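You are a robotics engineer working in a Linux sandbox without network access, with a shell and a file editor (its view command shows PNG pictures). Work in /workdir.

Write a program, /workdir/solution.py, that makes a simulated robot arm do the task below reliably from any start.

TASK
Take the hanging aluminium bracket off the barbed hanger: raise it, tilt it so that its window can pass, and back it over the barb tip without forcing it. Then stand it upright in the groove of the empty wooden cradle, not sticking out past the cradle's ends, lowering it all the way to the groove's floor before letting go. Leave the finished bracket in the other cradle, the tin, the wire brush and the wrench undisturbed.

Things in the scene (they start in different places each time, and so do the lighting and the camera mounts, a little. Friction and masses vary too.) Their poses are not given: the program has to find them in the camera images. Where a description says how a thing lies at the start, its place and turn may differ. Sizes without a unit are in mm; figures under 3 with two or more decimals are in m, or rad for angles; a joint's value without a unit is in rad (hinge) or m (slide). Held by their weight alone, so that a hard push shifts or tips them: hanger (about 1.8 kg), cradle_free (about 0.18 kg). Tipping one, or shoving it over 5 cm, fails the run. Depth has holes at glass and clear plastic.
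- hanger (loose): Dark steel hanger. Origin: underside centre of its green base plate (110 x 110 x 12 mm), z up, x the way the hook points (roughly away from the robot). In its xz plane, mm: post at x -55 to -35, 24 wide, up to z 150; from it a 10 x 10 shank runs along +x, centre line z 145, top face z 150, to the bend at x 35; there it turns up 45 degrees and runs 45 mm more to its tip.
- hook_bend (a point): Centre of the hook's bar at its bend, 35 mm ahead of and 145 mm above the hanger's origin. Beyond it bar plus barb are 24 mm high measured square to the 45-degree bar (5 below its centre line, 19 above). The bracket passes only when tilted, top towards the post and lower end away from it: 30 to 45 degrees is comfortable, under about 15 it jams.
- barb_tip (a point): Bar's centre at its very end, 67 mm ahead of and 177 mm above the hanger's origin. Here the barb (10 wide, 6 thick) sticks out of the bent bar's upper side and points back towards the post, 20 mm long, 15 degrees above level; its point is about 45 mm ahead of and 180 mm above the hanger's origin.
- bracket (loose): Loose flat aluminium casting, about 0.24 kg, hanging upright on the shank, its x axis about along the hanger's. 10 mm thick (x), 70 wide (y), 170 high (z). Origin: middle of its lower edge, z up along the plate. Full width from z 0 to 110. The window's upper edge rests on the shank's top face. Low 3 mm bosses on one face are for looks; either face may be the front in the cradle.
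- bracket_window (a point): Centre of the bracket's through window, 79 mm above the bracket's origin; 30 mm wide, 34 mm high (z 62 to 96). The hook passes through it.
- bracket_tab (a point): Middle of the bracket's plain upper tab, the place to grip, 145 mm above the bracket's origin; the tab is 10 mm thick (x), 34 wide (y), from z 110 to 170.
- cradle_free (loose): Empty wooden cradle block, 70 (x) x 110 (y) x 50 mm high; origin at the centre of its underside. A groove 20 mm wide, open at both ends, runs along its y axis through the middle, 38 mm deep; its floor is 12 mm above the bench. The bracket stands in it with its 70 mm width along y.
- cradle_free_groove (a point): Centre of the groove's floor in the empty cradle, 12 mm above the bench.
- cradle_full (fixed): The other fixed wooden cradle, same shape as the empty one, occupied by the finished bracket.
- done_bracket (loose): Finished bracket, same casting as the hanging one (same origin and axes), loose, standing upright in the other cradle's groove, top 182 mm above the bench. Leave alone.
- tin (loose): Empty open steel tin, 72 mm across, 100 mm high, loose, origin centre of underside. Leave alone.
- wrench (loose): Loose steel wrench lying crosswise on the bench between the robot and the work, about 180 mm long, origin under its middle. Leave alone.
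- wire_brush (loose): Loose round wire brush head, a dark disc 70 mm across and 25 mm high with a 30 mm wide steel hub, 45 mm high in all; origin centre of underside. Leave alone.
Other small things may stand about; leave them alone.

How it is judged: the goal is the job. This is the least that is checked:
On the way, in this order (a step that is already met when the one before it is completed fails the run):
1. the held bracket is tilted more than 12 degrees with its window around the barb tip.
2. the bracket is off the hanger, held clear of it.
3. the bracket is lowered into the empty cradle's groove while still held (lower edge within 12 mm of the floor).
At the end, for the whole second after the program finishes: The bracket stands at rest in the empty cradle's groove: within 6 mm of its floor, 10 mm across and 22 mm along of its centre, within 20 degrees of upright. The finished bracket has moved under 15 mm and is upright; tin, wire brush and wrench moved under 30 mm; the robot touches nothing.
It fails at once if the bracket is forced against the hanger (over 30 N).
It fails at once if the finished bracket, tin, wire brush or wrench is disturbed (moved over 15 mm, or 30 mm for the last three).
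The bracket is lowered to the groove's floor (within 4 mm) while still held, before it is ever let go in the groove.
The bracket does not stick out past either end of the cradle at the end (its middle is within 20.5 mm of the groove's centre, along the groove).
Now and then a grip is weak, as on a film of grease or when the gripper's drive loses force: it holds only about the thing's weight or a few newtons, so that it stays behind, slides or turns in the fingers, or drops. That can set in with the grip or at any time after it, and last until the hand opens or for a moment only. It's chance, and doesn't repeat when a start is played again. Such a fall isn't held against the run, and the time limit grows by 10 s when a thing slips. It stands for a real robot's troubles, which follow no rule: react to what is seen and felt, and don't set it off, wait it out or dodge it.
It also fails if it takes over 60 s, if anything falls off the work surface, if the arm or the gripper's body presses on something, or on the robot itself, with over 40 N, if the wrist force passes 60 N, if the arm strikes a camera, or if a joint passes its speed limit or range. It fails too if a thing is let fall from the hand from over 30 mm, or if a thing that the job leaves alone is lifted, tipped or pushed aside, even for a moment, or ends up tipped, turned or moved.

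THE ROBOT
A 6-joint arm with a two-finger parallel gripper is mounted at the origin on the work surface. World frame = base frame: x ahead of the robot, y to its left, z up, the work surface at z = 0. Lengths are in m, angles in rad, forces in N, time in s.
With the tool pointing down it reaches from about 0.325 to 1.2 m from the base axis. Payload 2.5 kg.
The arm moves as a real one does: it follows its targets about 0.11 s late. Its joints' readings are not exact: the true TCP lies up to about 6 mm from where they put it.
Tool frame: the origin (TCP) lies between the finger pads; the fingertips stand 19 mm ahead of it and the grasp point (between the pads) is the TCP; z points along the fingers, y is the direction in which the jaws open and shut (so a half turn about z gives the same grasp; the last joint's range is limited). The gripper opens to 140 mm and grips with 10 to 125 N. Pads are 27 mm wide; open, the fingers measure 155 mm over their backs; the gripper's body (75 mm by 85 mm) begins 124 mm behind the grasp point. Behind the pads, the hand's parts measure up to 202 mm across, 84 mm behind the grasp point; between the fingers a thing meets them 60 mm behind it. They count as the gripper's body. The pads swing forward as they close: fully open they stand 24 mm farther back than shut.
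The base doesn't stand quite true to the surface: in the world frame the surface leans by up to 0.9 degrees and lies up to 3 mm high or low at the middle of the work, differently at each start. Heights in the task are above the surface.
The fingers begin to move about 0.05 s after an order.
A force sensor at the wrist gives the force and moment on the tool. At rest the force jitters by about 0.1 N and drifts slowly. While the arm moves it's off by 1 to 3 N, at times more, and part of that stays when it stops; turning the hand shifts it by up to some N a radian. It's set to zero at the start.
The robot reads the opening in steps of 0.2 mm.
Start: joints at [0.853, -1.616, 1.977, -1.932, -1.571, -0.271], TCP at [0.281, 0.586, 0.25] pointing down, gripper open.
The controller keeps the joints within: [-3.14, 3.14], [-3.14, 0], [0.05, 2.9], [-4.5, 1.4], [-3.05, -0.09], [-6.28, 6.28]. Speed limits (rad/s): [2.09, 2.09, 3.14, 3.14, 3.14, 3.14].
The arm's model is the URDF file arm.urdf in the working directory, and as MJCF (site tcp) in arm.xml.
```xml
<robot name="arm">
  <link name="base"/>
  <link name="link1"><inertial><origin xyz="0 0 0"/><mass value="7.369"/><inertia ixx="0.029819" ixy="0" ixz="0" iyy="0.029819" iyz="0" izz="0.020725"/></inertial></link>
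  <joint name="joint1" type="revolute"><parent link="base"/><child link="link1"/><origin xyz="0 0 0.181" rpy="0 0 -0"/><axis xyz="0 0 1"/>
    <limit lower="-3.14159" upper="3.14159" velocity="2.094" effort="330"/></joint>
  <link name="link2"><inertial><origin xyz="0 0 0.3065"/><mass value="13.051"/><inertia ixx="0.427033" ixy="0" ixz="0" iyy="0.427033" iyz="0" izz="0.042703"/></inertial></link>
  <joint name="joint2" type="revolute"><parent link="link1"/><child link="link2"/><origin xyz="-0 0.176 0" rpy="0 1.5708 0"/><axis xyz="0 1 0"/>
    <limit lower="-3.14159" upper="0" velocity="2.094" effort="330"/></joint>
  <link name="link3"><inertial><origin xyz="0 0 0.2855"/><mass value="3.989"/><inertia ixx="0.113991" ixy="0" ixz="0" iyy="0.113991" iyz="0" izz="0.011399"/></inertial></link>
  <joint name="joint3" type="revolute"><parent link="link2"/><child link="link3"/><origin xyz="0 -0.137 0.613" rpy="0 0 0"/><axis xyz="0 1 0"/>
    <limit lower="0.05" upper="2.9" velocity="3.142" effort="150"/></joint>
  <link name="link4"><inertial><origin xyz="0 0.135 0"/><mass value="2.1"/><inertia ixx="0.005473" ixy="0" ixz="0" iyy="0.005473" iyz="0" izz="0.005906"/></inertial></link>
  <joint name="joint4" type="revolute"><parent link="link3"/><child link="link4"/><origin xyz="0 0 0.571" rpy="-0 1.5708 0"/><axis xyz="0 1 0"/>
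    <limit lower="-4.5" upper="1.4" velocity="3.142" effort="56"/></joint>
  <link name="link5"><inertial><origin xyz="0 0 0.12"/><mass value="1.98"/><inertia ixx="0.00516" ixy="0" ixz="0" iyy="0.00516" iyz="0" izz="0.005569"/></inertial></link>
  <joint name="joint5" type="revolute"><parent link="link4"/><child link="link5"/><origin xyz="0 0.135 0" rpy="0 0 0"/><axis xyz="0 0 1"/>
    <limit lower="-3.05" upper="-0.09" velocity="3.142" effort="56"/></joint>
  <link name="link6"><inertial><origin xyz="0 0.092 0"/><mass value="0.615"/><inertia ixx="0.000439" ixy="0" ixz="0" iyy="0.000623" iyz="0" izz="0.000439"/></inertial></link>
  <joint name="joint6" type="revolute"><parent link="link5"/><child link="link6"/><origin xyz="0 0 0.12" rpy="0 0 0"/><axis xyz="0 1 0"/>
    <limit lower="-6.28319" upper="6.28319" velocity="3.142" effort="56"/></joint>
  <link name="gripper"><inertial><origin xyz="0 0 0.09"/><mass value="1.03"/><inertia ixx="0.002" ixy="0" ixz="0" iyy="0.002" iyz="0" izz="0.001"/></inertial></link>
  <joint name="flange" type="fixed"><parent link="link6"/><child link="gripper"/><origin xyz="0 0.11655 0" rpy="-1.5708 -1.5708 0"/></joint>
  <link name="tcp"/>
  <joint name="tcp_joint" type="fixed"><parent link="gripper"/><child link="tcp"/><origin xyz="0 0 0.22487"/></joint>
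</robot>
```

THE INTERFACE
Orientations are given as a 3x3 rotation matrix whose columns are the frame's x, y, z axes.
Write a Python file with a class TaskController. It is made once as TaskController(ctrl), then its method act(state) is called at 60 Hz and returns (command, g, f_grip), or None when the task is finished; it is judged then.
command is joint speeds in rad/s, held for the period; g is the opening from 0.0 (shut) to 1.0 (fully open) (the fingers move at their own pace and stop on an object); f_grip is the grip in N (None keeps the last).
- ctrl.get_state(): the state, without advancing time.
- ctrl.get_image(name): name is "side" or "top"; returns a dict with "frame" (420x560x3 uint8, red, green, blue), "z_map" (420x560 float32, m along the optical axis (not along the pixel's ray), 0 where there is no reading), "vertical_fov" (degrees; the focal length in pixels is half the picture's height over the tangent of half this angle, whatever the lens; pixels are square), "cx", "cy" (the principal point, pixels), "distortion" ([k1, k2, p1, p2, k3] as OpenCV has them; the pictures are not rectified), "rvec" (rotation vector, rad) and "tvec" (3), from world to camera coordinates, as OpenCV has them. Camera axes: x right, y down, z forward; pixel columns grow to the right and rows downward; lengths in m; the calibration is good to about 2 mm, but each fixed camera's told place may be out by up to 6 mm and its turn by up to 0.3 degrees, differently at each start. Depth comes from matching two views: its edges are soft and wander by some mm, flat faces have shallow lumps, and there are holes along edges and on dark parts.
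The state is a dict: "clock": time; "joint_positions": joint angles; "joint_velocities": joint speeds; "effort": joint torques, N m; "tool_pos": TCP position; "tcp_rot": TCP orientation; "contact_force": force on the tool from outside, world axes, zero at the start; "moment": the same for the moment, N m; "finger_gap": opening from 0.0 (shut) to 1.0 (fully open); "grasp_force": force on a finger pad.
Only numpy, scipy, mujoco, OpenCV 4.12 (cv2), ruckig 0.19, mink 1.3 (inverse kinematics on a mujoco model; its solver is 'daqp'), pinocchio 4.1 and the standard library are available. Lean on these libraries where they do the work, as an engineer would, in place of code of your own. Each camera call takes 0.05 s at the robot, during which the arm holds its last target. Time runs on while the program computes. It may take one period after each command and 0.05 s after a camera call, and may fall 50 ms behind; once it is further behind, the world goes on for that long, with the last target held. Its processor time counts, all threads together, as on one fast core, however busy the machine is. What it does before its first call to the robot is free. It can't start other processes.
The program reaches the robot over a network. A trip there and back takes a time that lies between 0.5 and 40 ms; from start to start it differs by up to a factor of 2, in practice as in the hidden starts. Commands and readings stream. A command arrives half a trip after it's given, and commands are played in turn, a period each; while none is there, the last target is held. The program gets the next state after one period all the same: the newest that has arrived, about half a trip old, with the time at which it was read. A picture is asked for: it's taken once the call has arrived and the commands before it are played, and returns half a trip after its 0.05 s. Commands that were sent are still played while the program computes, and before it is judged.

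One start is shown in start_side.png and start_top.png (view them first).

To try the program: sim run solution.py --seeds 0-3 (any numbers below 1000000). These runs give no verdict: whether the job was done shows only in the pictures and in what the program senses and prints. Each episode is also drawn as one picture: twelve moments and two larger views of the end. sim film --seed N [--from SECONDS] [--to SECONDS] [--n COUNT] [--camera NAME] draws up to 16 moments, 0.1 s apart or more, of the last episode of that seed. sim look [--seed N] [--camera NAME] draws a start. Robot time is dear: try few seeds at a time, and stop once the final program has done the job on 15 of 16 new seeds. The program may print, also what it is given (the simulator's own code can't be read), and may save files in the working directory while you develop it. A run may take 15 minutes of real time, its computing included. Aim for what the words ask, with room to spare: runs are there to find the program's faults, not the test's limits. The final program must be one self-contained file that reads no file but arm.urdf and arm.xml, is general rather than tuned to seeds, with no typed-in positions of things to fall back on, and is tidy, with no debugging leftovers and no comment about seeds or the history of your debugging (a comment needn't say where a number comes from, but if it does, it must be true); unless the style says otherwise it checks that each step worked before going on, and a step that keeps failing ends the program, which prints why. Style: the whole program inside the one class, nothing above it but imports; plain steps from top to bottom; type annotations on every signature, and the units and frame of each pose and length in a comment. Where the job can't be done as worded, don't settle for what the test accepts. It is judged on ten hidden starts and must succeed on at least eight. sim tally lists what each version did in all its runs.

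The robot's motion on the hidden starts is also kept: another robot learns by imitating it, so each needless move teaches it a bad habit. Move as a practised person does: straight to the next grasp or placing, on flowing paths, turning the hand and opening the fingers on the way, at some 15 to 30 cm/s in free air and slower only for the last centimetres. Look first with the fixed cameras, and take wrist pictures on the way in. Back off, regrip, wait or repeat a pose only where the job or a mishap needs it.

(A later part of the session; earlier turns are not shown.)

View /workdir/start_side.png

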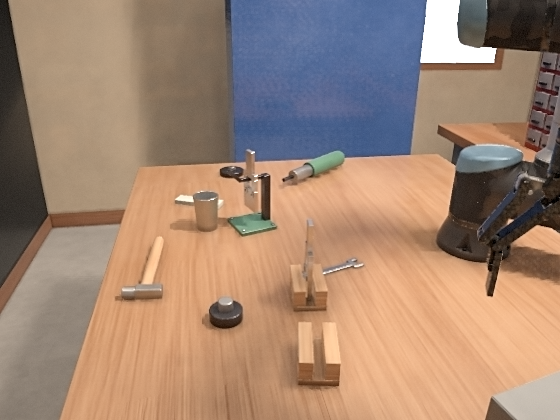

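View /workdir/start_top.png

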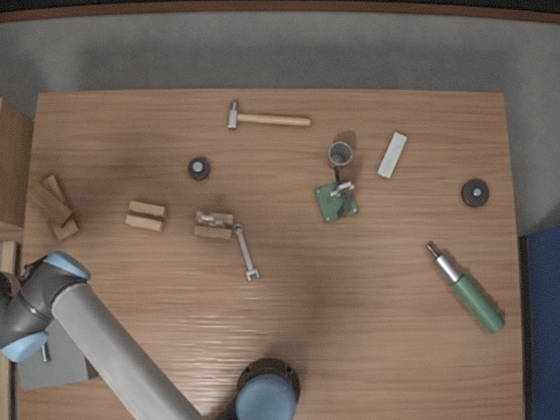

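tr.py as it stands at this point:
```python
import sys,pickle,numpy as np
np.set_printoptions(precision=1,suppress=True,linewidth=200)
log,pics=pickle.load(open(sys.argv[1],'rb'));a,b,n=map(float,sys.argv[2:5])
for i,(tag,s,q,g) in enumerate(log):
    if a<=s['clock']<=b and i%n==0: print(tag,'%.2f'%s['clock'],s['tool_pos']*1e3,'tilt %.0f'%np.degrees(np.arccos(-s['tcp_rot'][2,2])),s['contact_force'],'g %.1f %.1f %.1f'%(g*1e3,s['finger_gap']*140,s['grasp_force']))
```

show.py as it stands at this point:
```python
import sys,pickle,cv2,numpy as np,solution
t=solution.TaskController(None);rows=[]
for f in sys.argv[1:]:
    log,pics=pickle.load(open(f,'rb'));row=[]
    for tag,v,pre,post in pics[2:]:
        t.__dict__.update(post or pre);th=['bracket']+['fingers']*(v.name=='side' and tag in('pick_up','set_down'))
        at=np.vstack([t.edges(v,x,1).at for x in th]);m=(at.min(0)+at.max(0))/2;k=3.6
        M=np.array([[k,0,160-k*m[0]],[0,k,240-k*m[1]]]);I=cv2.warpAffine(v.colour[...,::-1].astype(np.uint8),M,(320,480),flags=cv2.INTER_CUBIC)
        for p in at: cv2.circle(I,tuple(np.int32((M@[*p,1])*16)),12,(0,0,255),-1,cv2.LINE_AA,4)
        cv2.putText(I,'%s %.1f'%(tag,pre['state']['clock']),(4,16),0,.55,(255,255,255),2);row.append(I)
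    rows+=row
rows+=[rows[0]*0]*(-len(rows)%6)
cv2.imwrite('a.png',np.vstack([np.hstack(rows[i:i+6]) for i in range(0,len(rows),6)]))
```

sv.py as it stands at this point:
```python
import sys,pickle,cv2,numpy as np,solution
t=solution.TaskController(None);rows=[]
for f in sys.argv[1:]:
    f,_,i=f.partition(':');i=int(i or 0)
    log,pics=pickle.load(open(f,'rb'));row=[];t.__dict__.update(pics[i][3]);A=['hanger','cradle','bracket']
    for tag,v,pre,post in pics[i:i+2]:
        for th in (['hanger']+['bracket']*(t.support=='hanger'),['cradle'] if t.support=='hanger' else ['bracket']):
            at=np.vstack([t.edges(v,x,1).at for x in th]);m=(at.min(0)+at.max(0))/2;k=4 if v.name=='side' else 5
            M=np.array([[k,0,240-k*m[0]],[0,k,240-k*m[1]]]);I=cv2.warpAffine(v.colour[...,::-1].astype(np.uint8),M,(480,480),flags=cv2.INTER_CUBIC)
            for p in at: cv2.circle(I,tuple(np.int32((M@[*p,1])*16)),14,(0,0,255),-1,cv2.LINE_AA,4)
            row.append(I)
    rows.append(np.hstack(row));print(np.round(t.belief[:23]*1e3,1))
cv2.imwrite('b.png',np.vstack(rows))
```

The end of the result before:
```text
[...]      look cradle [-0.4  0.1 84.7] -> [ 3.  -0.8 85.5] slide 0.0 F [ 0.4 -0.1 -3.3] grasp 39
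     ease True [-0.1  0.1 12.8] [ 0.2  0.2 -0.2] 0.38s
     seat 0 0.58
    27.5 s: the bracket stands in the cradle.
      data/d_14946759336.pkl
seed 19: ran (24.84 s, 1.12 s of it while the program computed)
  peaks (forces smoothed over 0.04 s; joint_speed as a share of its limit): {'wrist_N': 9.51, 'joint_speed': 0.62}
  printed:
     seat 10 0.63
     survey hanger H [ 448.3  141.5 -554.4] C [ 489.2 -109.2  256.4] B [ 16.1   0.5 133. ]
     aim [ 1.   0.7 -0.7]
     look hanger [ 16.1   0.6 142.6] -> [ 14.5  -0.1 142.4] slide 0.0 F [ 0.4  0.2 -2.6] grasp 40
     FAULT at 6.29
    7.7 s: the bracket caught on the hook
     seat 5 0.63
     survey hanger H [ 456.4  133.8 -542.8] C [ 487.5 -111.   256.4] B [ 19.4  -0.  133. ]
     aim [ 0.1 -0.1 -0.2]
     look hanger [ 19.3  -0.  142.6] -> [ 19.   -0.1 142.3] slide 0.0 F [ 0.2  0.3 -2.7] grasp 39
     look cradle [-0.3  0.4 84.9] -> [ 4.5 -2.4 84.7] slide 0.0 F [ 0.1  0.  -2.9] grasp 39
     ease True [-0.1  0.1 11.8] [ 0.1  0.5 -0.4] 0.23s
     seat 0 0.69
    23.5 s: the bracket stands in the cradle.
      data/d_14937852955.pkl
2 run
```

```bash
cd /workdir; python tr.py data/d_14946759336.pkl 4.1 5.2 2; echo; python tr.py data/d_14946759336.pkl 8.4 10.3 3; echo; python tr.py data/d_14897727681.pkl 16 17.1 4; python show.py data/d_14897727681.pkl data/d_14902123969.pkl;python sv.py data/d_14897727681.pkl:4 data/d_14902123969.pkl:4 data/d_14898580406.pkl:4
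```

View /workdir/b.png

```text
pick_up 4.11 [425.3 156.6 207. ] tilt 1 [0.3 0.3 0.2] g 14.1 20.3 0.0
pick_up 4.14 [425.4 156.6 207. ] tilt 1 [0.4 0.3 0.2] g 11.6 17.4 0.0
pick_up 4.17 [425.4 156.6 207. ] tilt 1 [0.3 0.2 0.1] g 9.0 14.7 0.0
pick_up 4.21 [425.4 156.6 207. ] tilt 1 [0.3 0.2 0.2] g 6.4 12.1 0.2
pick_up 4.24 [425.4 156.6 207. ] tilt 1 [ 1.5 -2.4  1.2] g 3.9 9.8 7.5
pick_up 4.28 [425.5 156.6 207.1] tilt 1 [-0.3 -0.1  2.3] g 1.3 8.7 39.7
pick_up 4.31 [425.5 156.6 207.2] tilt 1 [ 0.6 -0.1  1.6] g 0.0 8.7 39.7
pick_up 4.34 [425.5 156.6 207.1] tilt 1 [0.5 0.  1.7] g 0.0 8.7 39.7
pick_up 4.38 [425.5 156.6 207.2] tilt 1 [0.6 0.1 1.8] g 0.0 8.7 39.7
pick_up 4.41 [425.5 156.6 207.2] tilt 1 [ 1.5 -0.4  1.1] g 0.0 8.7 39.7
pick_up 4.44 [425.5 156.6 207.1] tilt 1 [0.8 0.  1.7] g 0.0 8.7 39.7
pick_up 4.47 [425.5 156.6 207.1] tilt 1 [ 0.8 -0.2  0.4] g 0.0 8.8 35.9
pick_up 4.51 [425.4 156.6 207.1] tilt 1 [ 0.8  0.1 -0.1] g 0.0 9.3 20.1
pick_up 4.54 [425.4 156.6 207.2] tilt 1 [ 0.4  0.1 -1.2] g 0.0 9.5 17.3
pick_up 4.58 [425.2 156.6 207.5] tilt 1 [ 0.7 -0.  -1.4] g 0.0 9.5 16.6
pick_up 4.61 [425.2 156.6 208.2] tilt 1 [ 0.4  0.  -1.8] g 0.0 9.5 16.2
pick_up 4.64 [425.2 156.6 209.4] tilt 1 [ 0.3  0.2 -2.2] g 0.0 9.5 15.7
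pick_up 4.67 [425.1 156.6 211. ] tilt 1 [ 0.   0.4 -3.2] g 0.0 8.4 47.2
pick_up 4.71 [425.1 156.6 212.6] tilt 1 [-0.3  0.  -2.5] g 0.0 8.4 47.2
pick_up 4.74 [425.2 156.6 214.2] tilt 1 [-0.2  0.1 -2.7] g 0.0 8.4 47.2
pick_up 4.78 [425.3 156.6 215.3] tilt 1 [ 0.2  0.1 -2.2] g 0.0 8.4 47.2
pick_up 4.81 [425.3 156.6 216.1] tilt 1 [ 0.3  0.1 -2.2] g 0.0 8.4 47.2
pick_up 4.84 [425.3 156.6 216.5] tilt 1 [ 0.3  0.3 -2.5] g 0.0 8.4 47.2
pick_up 4.88 [425.3 156.6 216.7] tilt 1 [ 0.2  0.5 -2.6] g 0.0 8.4 47.2
pick_up 4.96 [425.2 156.6 216.8] tilt 1 [ 0.5  0.3 -2.7] g 0.0 8.4 47.2
pick_up 4.99 [425.2 156.6 216.8] tilt 1 [ 0.4  0.3 -2.8] g 0.0 8.4 47.2
pick_up 5.03 [425.2 156.6 216.8] tilt 1 [ 0.4  0.3 -2.8] g 0.0 8.4 47.2
pick_up 5.06 [425.2 156.6 216.8] tilt 1 [ 0.5  0.3 -2.9] g 0.0 8.4 47.2
pick_up 5.09 [425.2 156.6 216.7] tilt 1 [ 0.6  0.2 -2.6] g 0.0 8.4 47.2
pick_up 5.12 [425.2 156.6 216.6] tilt 1 [ 0.5  0.3 -2.5] g 0.0 8.4 47.2
pick_up 5.16 [425.2 156.6 216.4] tilt 1 [ 0.6  0.4 -2.5] g 0.0 8.4 47.2
pick_up 5.19 [425.2 156.6 216. ] tilt 1 [ 0.5  0.4 -2.4] g 0.0 8.4 47.2

carry 8.44 [421.  158.5 219.6] tilt 30 [ 0.7  0.8 -3. ] g 0.0 8.7 39.2
carry 8.49 [421.  158.5 220.1] tilt 31 [-0.3  0.3 -3.4] g 0.0 8.7 39.2
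carry 8.54 [421.1 158.5 220.8] tilt 32 [ 0.3  0.3 -0.6] g 0.0 13.0 0.6
carry 8.59 [421.3 158.4 221.7] tilt 33 [-0.4  0.7 -1.2] g 0.0 13.9 0.2
carry 8.64 [421.6 158.3 222.7] tilt 34 [-0.3  1.1  2.4] g 0.0 14.1 5.2
carry 8.69 [421.9 158.3 223.7] tilt 35 [-0.8  0.8 -3.7] g 0.0 14.1 7.6
carry 8.74 [422.1 158.  224.3] tilt 36 [ 0.2 -0.2 -2.8] g 0.0 14.1 1.7
carry 8.79 [422.7 157.7 225.3] tilt 37 [-0.   0.5 -0.4] g 0.0 13.9 0.3
carry 8.84 [423.4 157.3 226.5] tilt 38 [-0.7  0.6 -1.2] g 0.0 14.1 4.6
carry 8.89 [424.2 156.9 227.6] tilt 38 [-1.6  0.5 -3.5] g 0.0 14.1 7.2
carry 8.94 [425.1 156.3 228.8] tilt 39 [-1.5  1.1 -4.1] g 0.0 12.2 23.5
carry 8.99 [426.4 155.7 230.4] tilt 39 [-2.9  0.4 -0.7] g 0.0 10.5 35.0
carry 9.04 [427.9 154.9 232.2] tilt 39 [-1.9  1.9 -2.4] g 0.0 10.5 36.9
carry 9.09 [429.6 154.  234.1] tilt 40 [-3.   1.4 -1.7] g 0.0 10.5 36.8
carry 9.14 [431.6 153.  236.3] tilt 40 [-2.9  1.1 -1.3] g 0.0 10.5 37.2
carry 9.19 [433.9 151.8 238.9] tilt 40 [-4.5  2.9 -5.4] g 0.0 10.5 38.4
carry 9.24 [436.4 150.4 241.3] tilt 40 [-6.   3.9 -7.5] g 0.0 10.5 43.6
hang_back 9.29 [438.8 149.2 244. ] tilt 40 [ 1.3 -0.4  0.4] g 0.0 10.5 39.2
hang_back 9.34 [438.1 149.8 243.6] tilt 40 [ 0.1  0.  -2.2] g 0.0 9.8 35.3
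hang_back 9.39 [435.7 150.9 240.9] tilt 40 [ 0.1 -0.  -3.2] g 0.0 9.0 36.0
hang_back 9.44 [433.2 152.1 238.1] tilt 40 [ 0.3  0.8 -2.8] g 0.0 8.8 36.2
hang_back 9.49 [430.9 153.3 235.5] tilt 40 [-1.   0.8 -3.7] g 0.0 8.8 38.8
hang_back 9.54 [429.  154.3 233.3] tilt 40 [ 0.  -0.3 -3.5] g 0.0 8.8 37.2
hang_back 9.59 [427.4 155.1 231.5] tilt 39 [-0.4  0.8 -3.2] g 0.0 8.8 37.4
hang_back 9.64 [426.  155.8 229.8] tilt 39 [-0.5  0.7 -3.2] g 0.0 8.8 37.9
hang_back 9.69 [424.8 156.5 228.3] tilt 39 [-0.1  0.1 -3. ] g 0.0 8.8 37.2
hang_back 9.74 [423.8 157.  227. ] tilt 38 [-0.3  0.6 -2.9] g 0.0 8.8 37.6
hang_back 9.79 [423.  157.4 225.8] tilt 37 [-0.1  0.6 -2.4] g 0.0 8.8 37.4
hang_back 9.84 [422.4 157.8 224.9] tilt 37 [-0.7  1.2  2.1] g 0.0 8.8 36.7
stand_back 9.89 [422.3 158.1 224.4] tilt 36 [-0.7  0.7  4.5] g 32.7 8.5 36.6
stand_back 9.94 [422.2 158.3 224. ] tilt 35 [0.8 0.1 0.7] g 32.7 14.3 0.0
stand_back 9.99 [422.  158.3 223.6] tilt 35 [0.1 0.2 0. ] g 32.7 26.5 0.0
stand_back 10.04 [421.9 158.2 223.4] tilt 35 [ 0.5 -0.1  0.6] g 32.7 32.4 0.5
stand_back 10.09 [421.8 158.3 223.4] tilt 35 [0.5 0.2 1.1] g 32.7 32.7 0.5
stand_back 10.14 [421.9 158.3 223.4] tilt 35 [0.6 0.  1.3] g 32.7 32.7 0.5
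stand_back 10.19 [421.8 158.3 223.3] tilt 35 [0.2 0.3 0.8] g 32.7 32.7 0.4
stand_back 10.24 [421.7 158.3 223.3] tilt 35 [0.5 0.3 0.8] g 32.7 32.7 0.4
stand_back 10.29 [421.5 158.4 223.4] tilt 35 [ 0.5  0.2 -0.3] g 32.7 32.7 0.2

pick_up 16.02 [648.8 323.2  39.6] tilt 45 [-0.7  0.5  0.2] g 58.0 58.0 0.0
pick_up 16.09 [645.2 321.3  35.5] tilt 45 [-0.2  0.1  0. ] g 58.0 58.0 0.0
pick_up 16.16 [642.  319.7  31.8] tilt 45 [-0.5 -0.1 -0.1] g 58.0 58.0 0.0
pick_up 16.23 [639.2 318.4  28.7] tilt 45 [-0.3  0.1 -0.2] g 58.0 58.0 0.0
pick_up 16.29 [636.9 317.3  26.1] tilt 45 [-0.1  0.3 -0.6] g 58.0 58.0 0.0
pick_up 16.36 [635.  316.4  24. ] tilt 45 [-0.2  0.4 -0.4] g 58.0 58.0 0.0
pick_up 16.43 [633.6 315.7  22.5] tilt 45 [ 0.  -0.1 -0.3] g 58.0 58.0 0.0
pick_up 16.49 [632.8 315.3  21.5] tilt 45 [-0.7 -0.  -0.1] g 58.0 58.0 0.0
pick_up 16.56 [632.4 315.1  21.1] tilt 45 [-0.2  0.2 -0.1] g 51.6 58.0 0.0
pick_up 16.62 [632.3 315.   20.9] tilt 45 [-0.3  0.2  0.2] g 45.2 52.4 0.0
pick_up 16.69 [632.3 315.   20.9] tilt 45 [-0.   0.3  0.1] g 39.4 45.9 0.0
pick_up 16.76 [632.3 315.   20.9] tilt 45 [-0.2  0.1  0.2] g 34.3 40.0 0.0
pick_up 16.82 [632.3 315.   20.9] tilt 45 [ 0.6 -0.9  0.6] g 29.1 34.9 0.4
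pick_up 16.89 [632.4 315.1  21.1] tilt 45 [0.7 0.3 5.2] g 24.0 31.0 39.1
pick_up 16.96 [632.6 315.1  21.4] tilt 45 [1.1 0.8 8.4] g 0.0 27.6 87.1
stand_back 17.02 [632.6 315.1  21.4] tilt 45 [1.3 1.  8.2] g 50.8 26.8 98.3
stand_back 17.09 [632.6 315.1  21.3] tilt 45 [-0.3  0.1 -1.2] g 50.8 32.9 15.1
[-2.7  1.1  0.4 -0.4 -2.2 -1.7 -0.9 -2.6  0.4  1.6  0.1  0.1  0.6 -0.8
 -0.7 -7.5 -7.6  0.2  0.1 -0.6 -0.4  0.4  0.3]
[-0.7  1.1 -1.  -1.   1.8  0.4  4.3 -2.6 -2.6 -0.8 -0.1 -1.9 -0.4  2.4
  1.  -8.3 -0.6 -0.8 -0.9 -2.  -0.6  0.1  0.8]
[  0.8   1.5  -4.9  -1.7   1.6  -0.1   2.5  -0.7  -0.8   0.4  -0.5  -0.9
   0.5   5.7   0.9 -12.5  -9.1  -0.9  -1.6  -0.7   0.9  -0.6   0.6]
```

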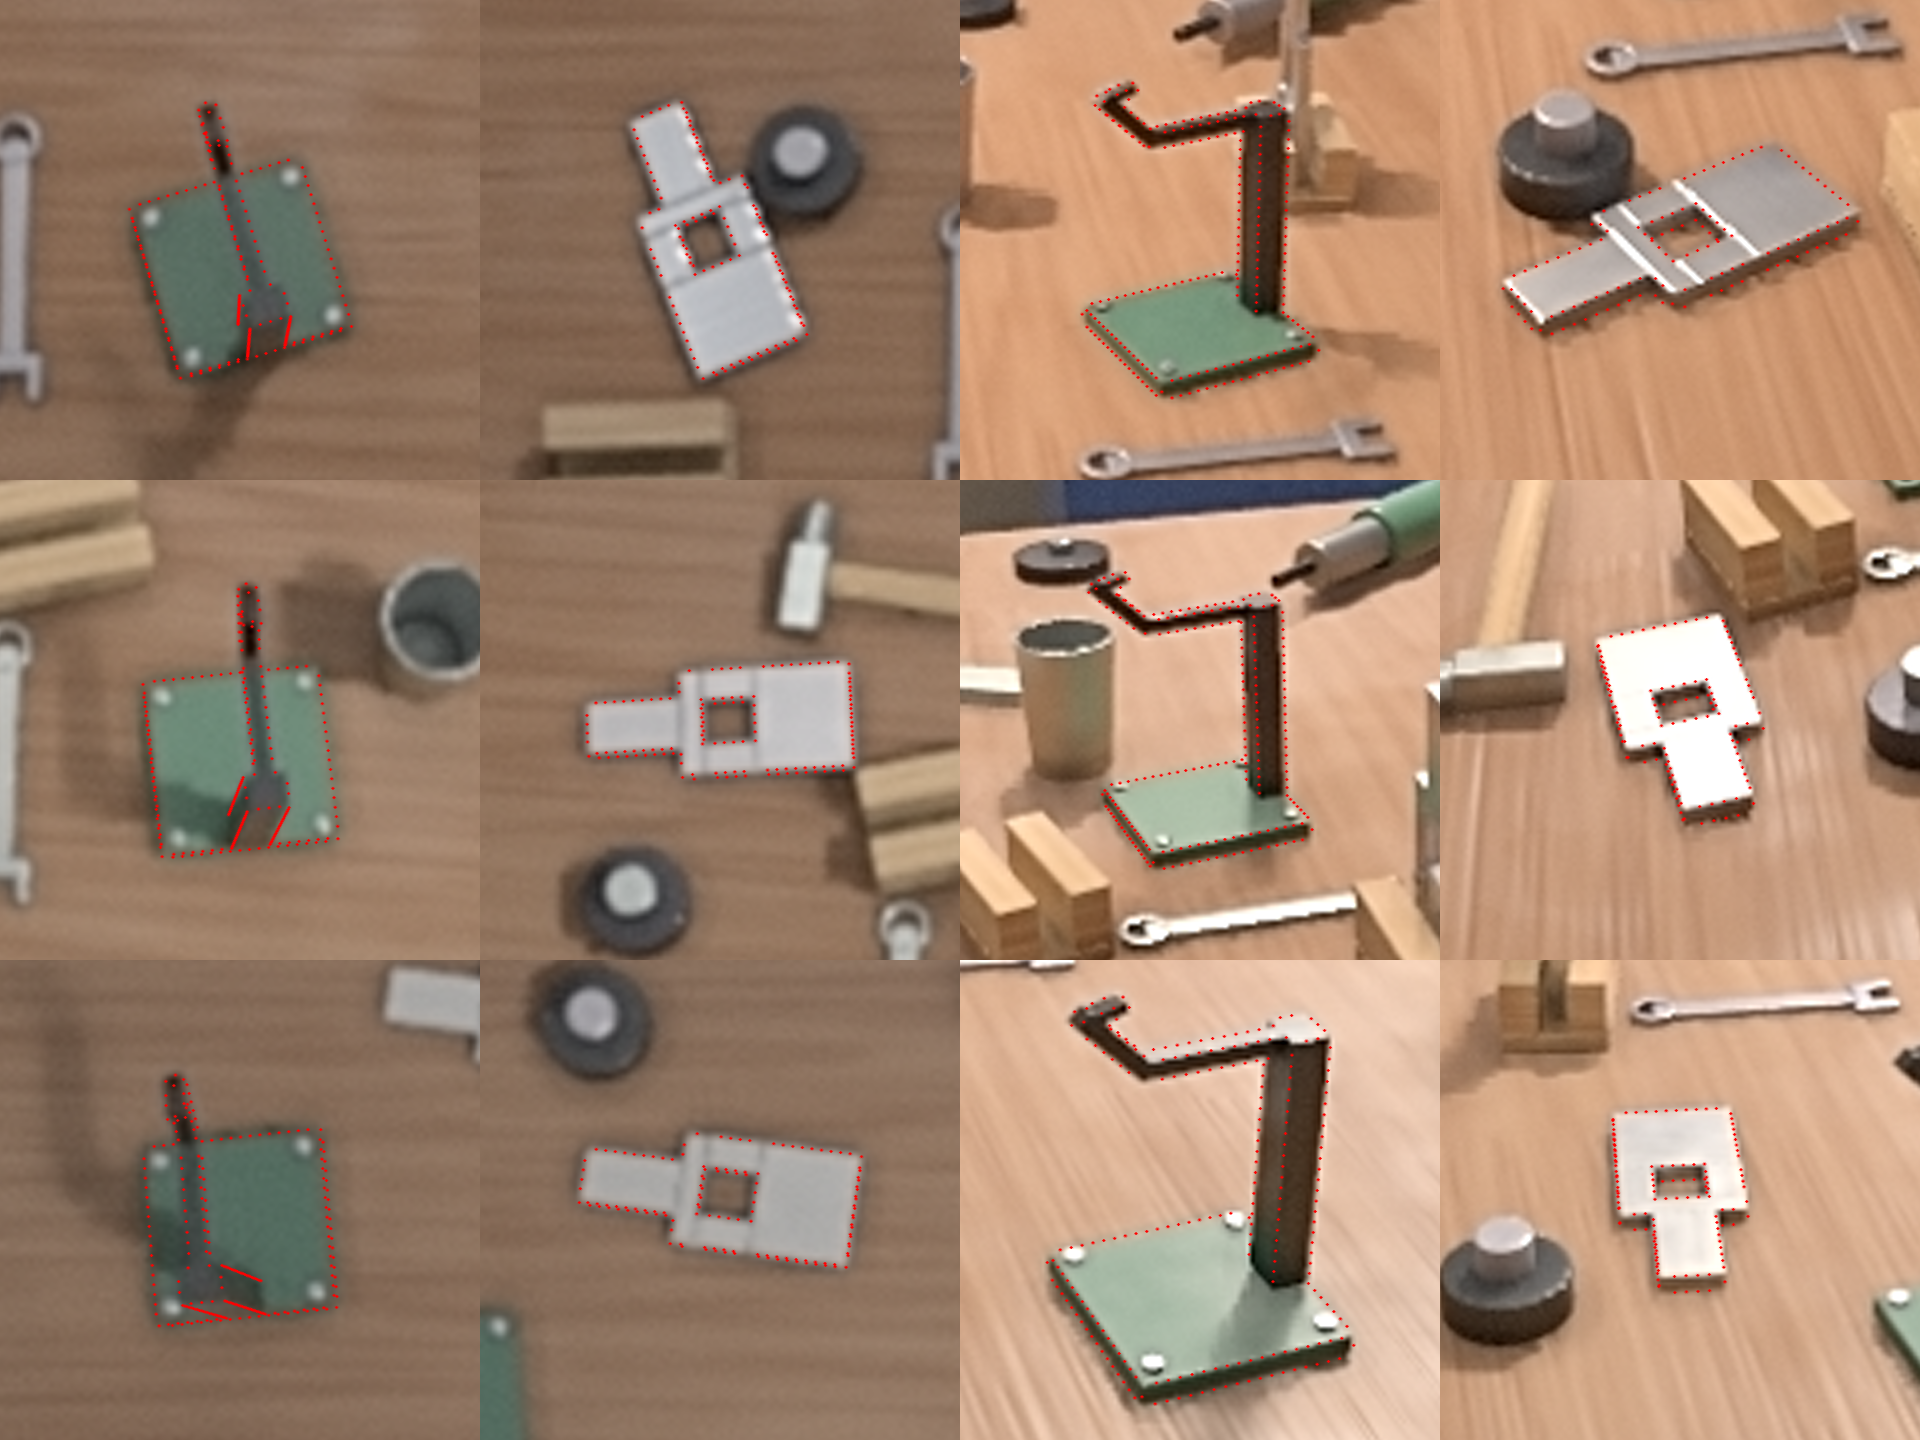

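```bash
cd /workdir; cat > v7.py <<'E'
import pickle,glob,numpy as np
np.set_printoptions(precision=1,suppress=True,linewidth=200)
for f in sorted(glob.glob('data/d_*')):
    log,_=pickle.load(open(f,'rb'));o=[]
    for tag in('pick_up','carry','set_down'):
        L=[]
        for t,s,_,_ in log:
            if t==tag:L.append(s)
            elif L:break
        if len(L)<30: continue
        F=np.array([s['contact_force'] for s in L]);F=(F[2:]+F[1:-1]+F[:-2])/3;P=np.array([s['tool_pos'] for s in L]);v=np.linalg.norm(P[2:]-P[:-2],axis=1)*30
        n=len(F) if tag=='carry' else (np.argmax([s['grasp_force']>.1 for s in L])-5 if tag=='pick_up' else len(F)-35)
        u=F[0];d=[]
        for x in F[:max(n,5)]: u=u+(x-u).clip(-.025,.025);d.append(np.linalg.norm(x-u))
        d=np.array(d);o+=[tag,'%.1f'%(d-12*v[:len(d)]).max()]
        if tag=='carry':o+=['hook %.1f'%d[:130].max()]
    print(f[-10:],*o)
E
python v7.py
```

```text
460120.pkl pick_up 0.3 carry 1.3 hook 1.3 set_down 0.9
252897.pkl pick_up 0.7 carry 1.3 hook 0.8 set_down 1.0
283169.pkl pick_up 0.6 carry 1.0 hook 0.8 set_down 1.3
844031.pkl pick_up 0.5 carry 1.0 hook 0.9 set_down 1.1
773853.pkl pick_up 0.7 carry 0.9 hook 1.3 set_down 0.4
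445245.pkl pick_up 0.5 carry 0.8 hook 1.0 set_down 0.7
839735.pkl pick_up 0.6 carry 1.0 hook 1.1 set_down 0.6
884922.pkl pick_up 0.6 carry 1.0 hook 1.2 set_down 0.8
749132.pkl pick_up 0.4 carry 1.1 hook 1.2 set_down 1.2
264604.pkl pick_up 0.2 carry 0.9 hook 1.1 set_down 1.0
049436.pkl pick_up 0.6
726565.pkl pick_up 0.4 carry 5.4 hook 5.6 set_down 0.9
888097.pkl
777232.pkl pick_up 0.9 carry 1.0 hook 1.1 set_down 0.9
454379.pkl pick_up 0.9 carry 0.9 hook 1.0 set_down 0.7
184132.pkl pick_up 0.9 carry 1.0 hook 1.1 set_down 1.1
727681.pkl pick_up 0.8 carry 1.0 hook 1.1
580406.pkl pick_up 0.7 carry 0.6 hook 1.3
123969.pkl pick_up 0.8 carry 2.9 hook 0.9
852955.pkl pick_up 0.8 carry 6.7 hook 7.6 set_down 1.0
759336.pkl pick_up 0.7 carry 5.8 hook 6.7 set_down 0.9
```

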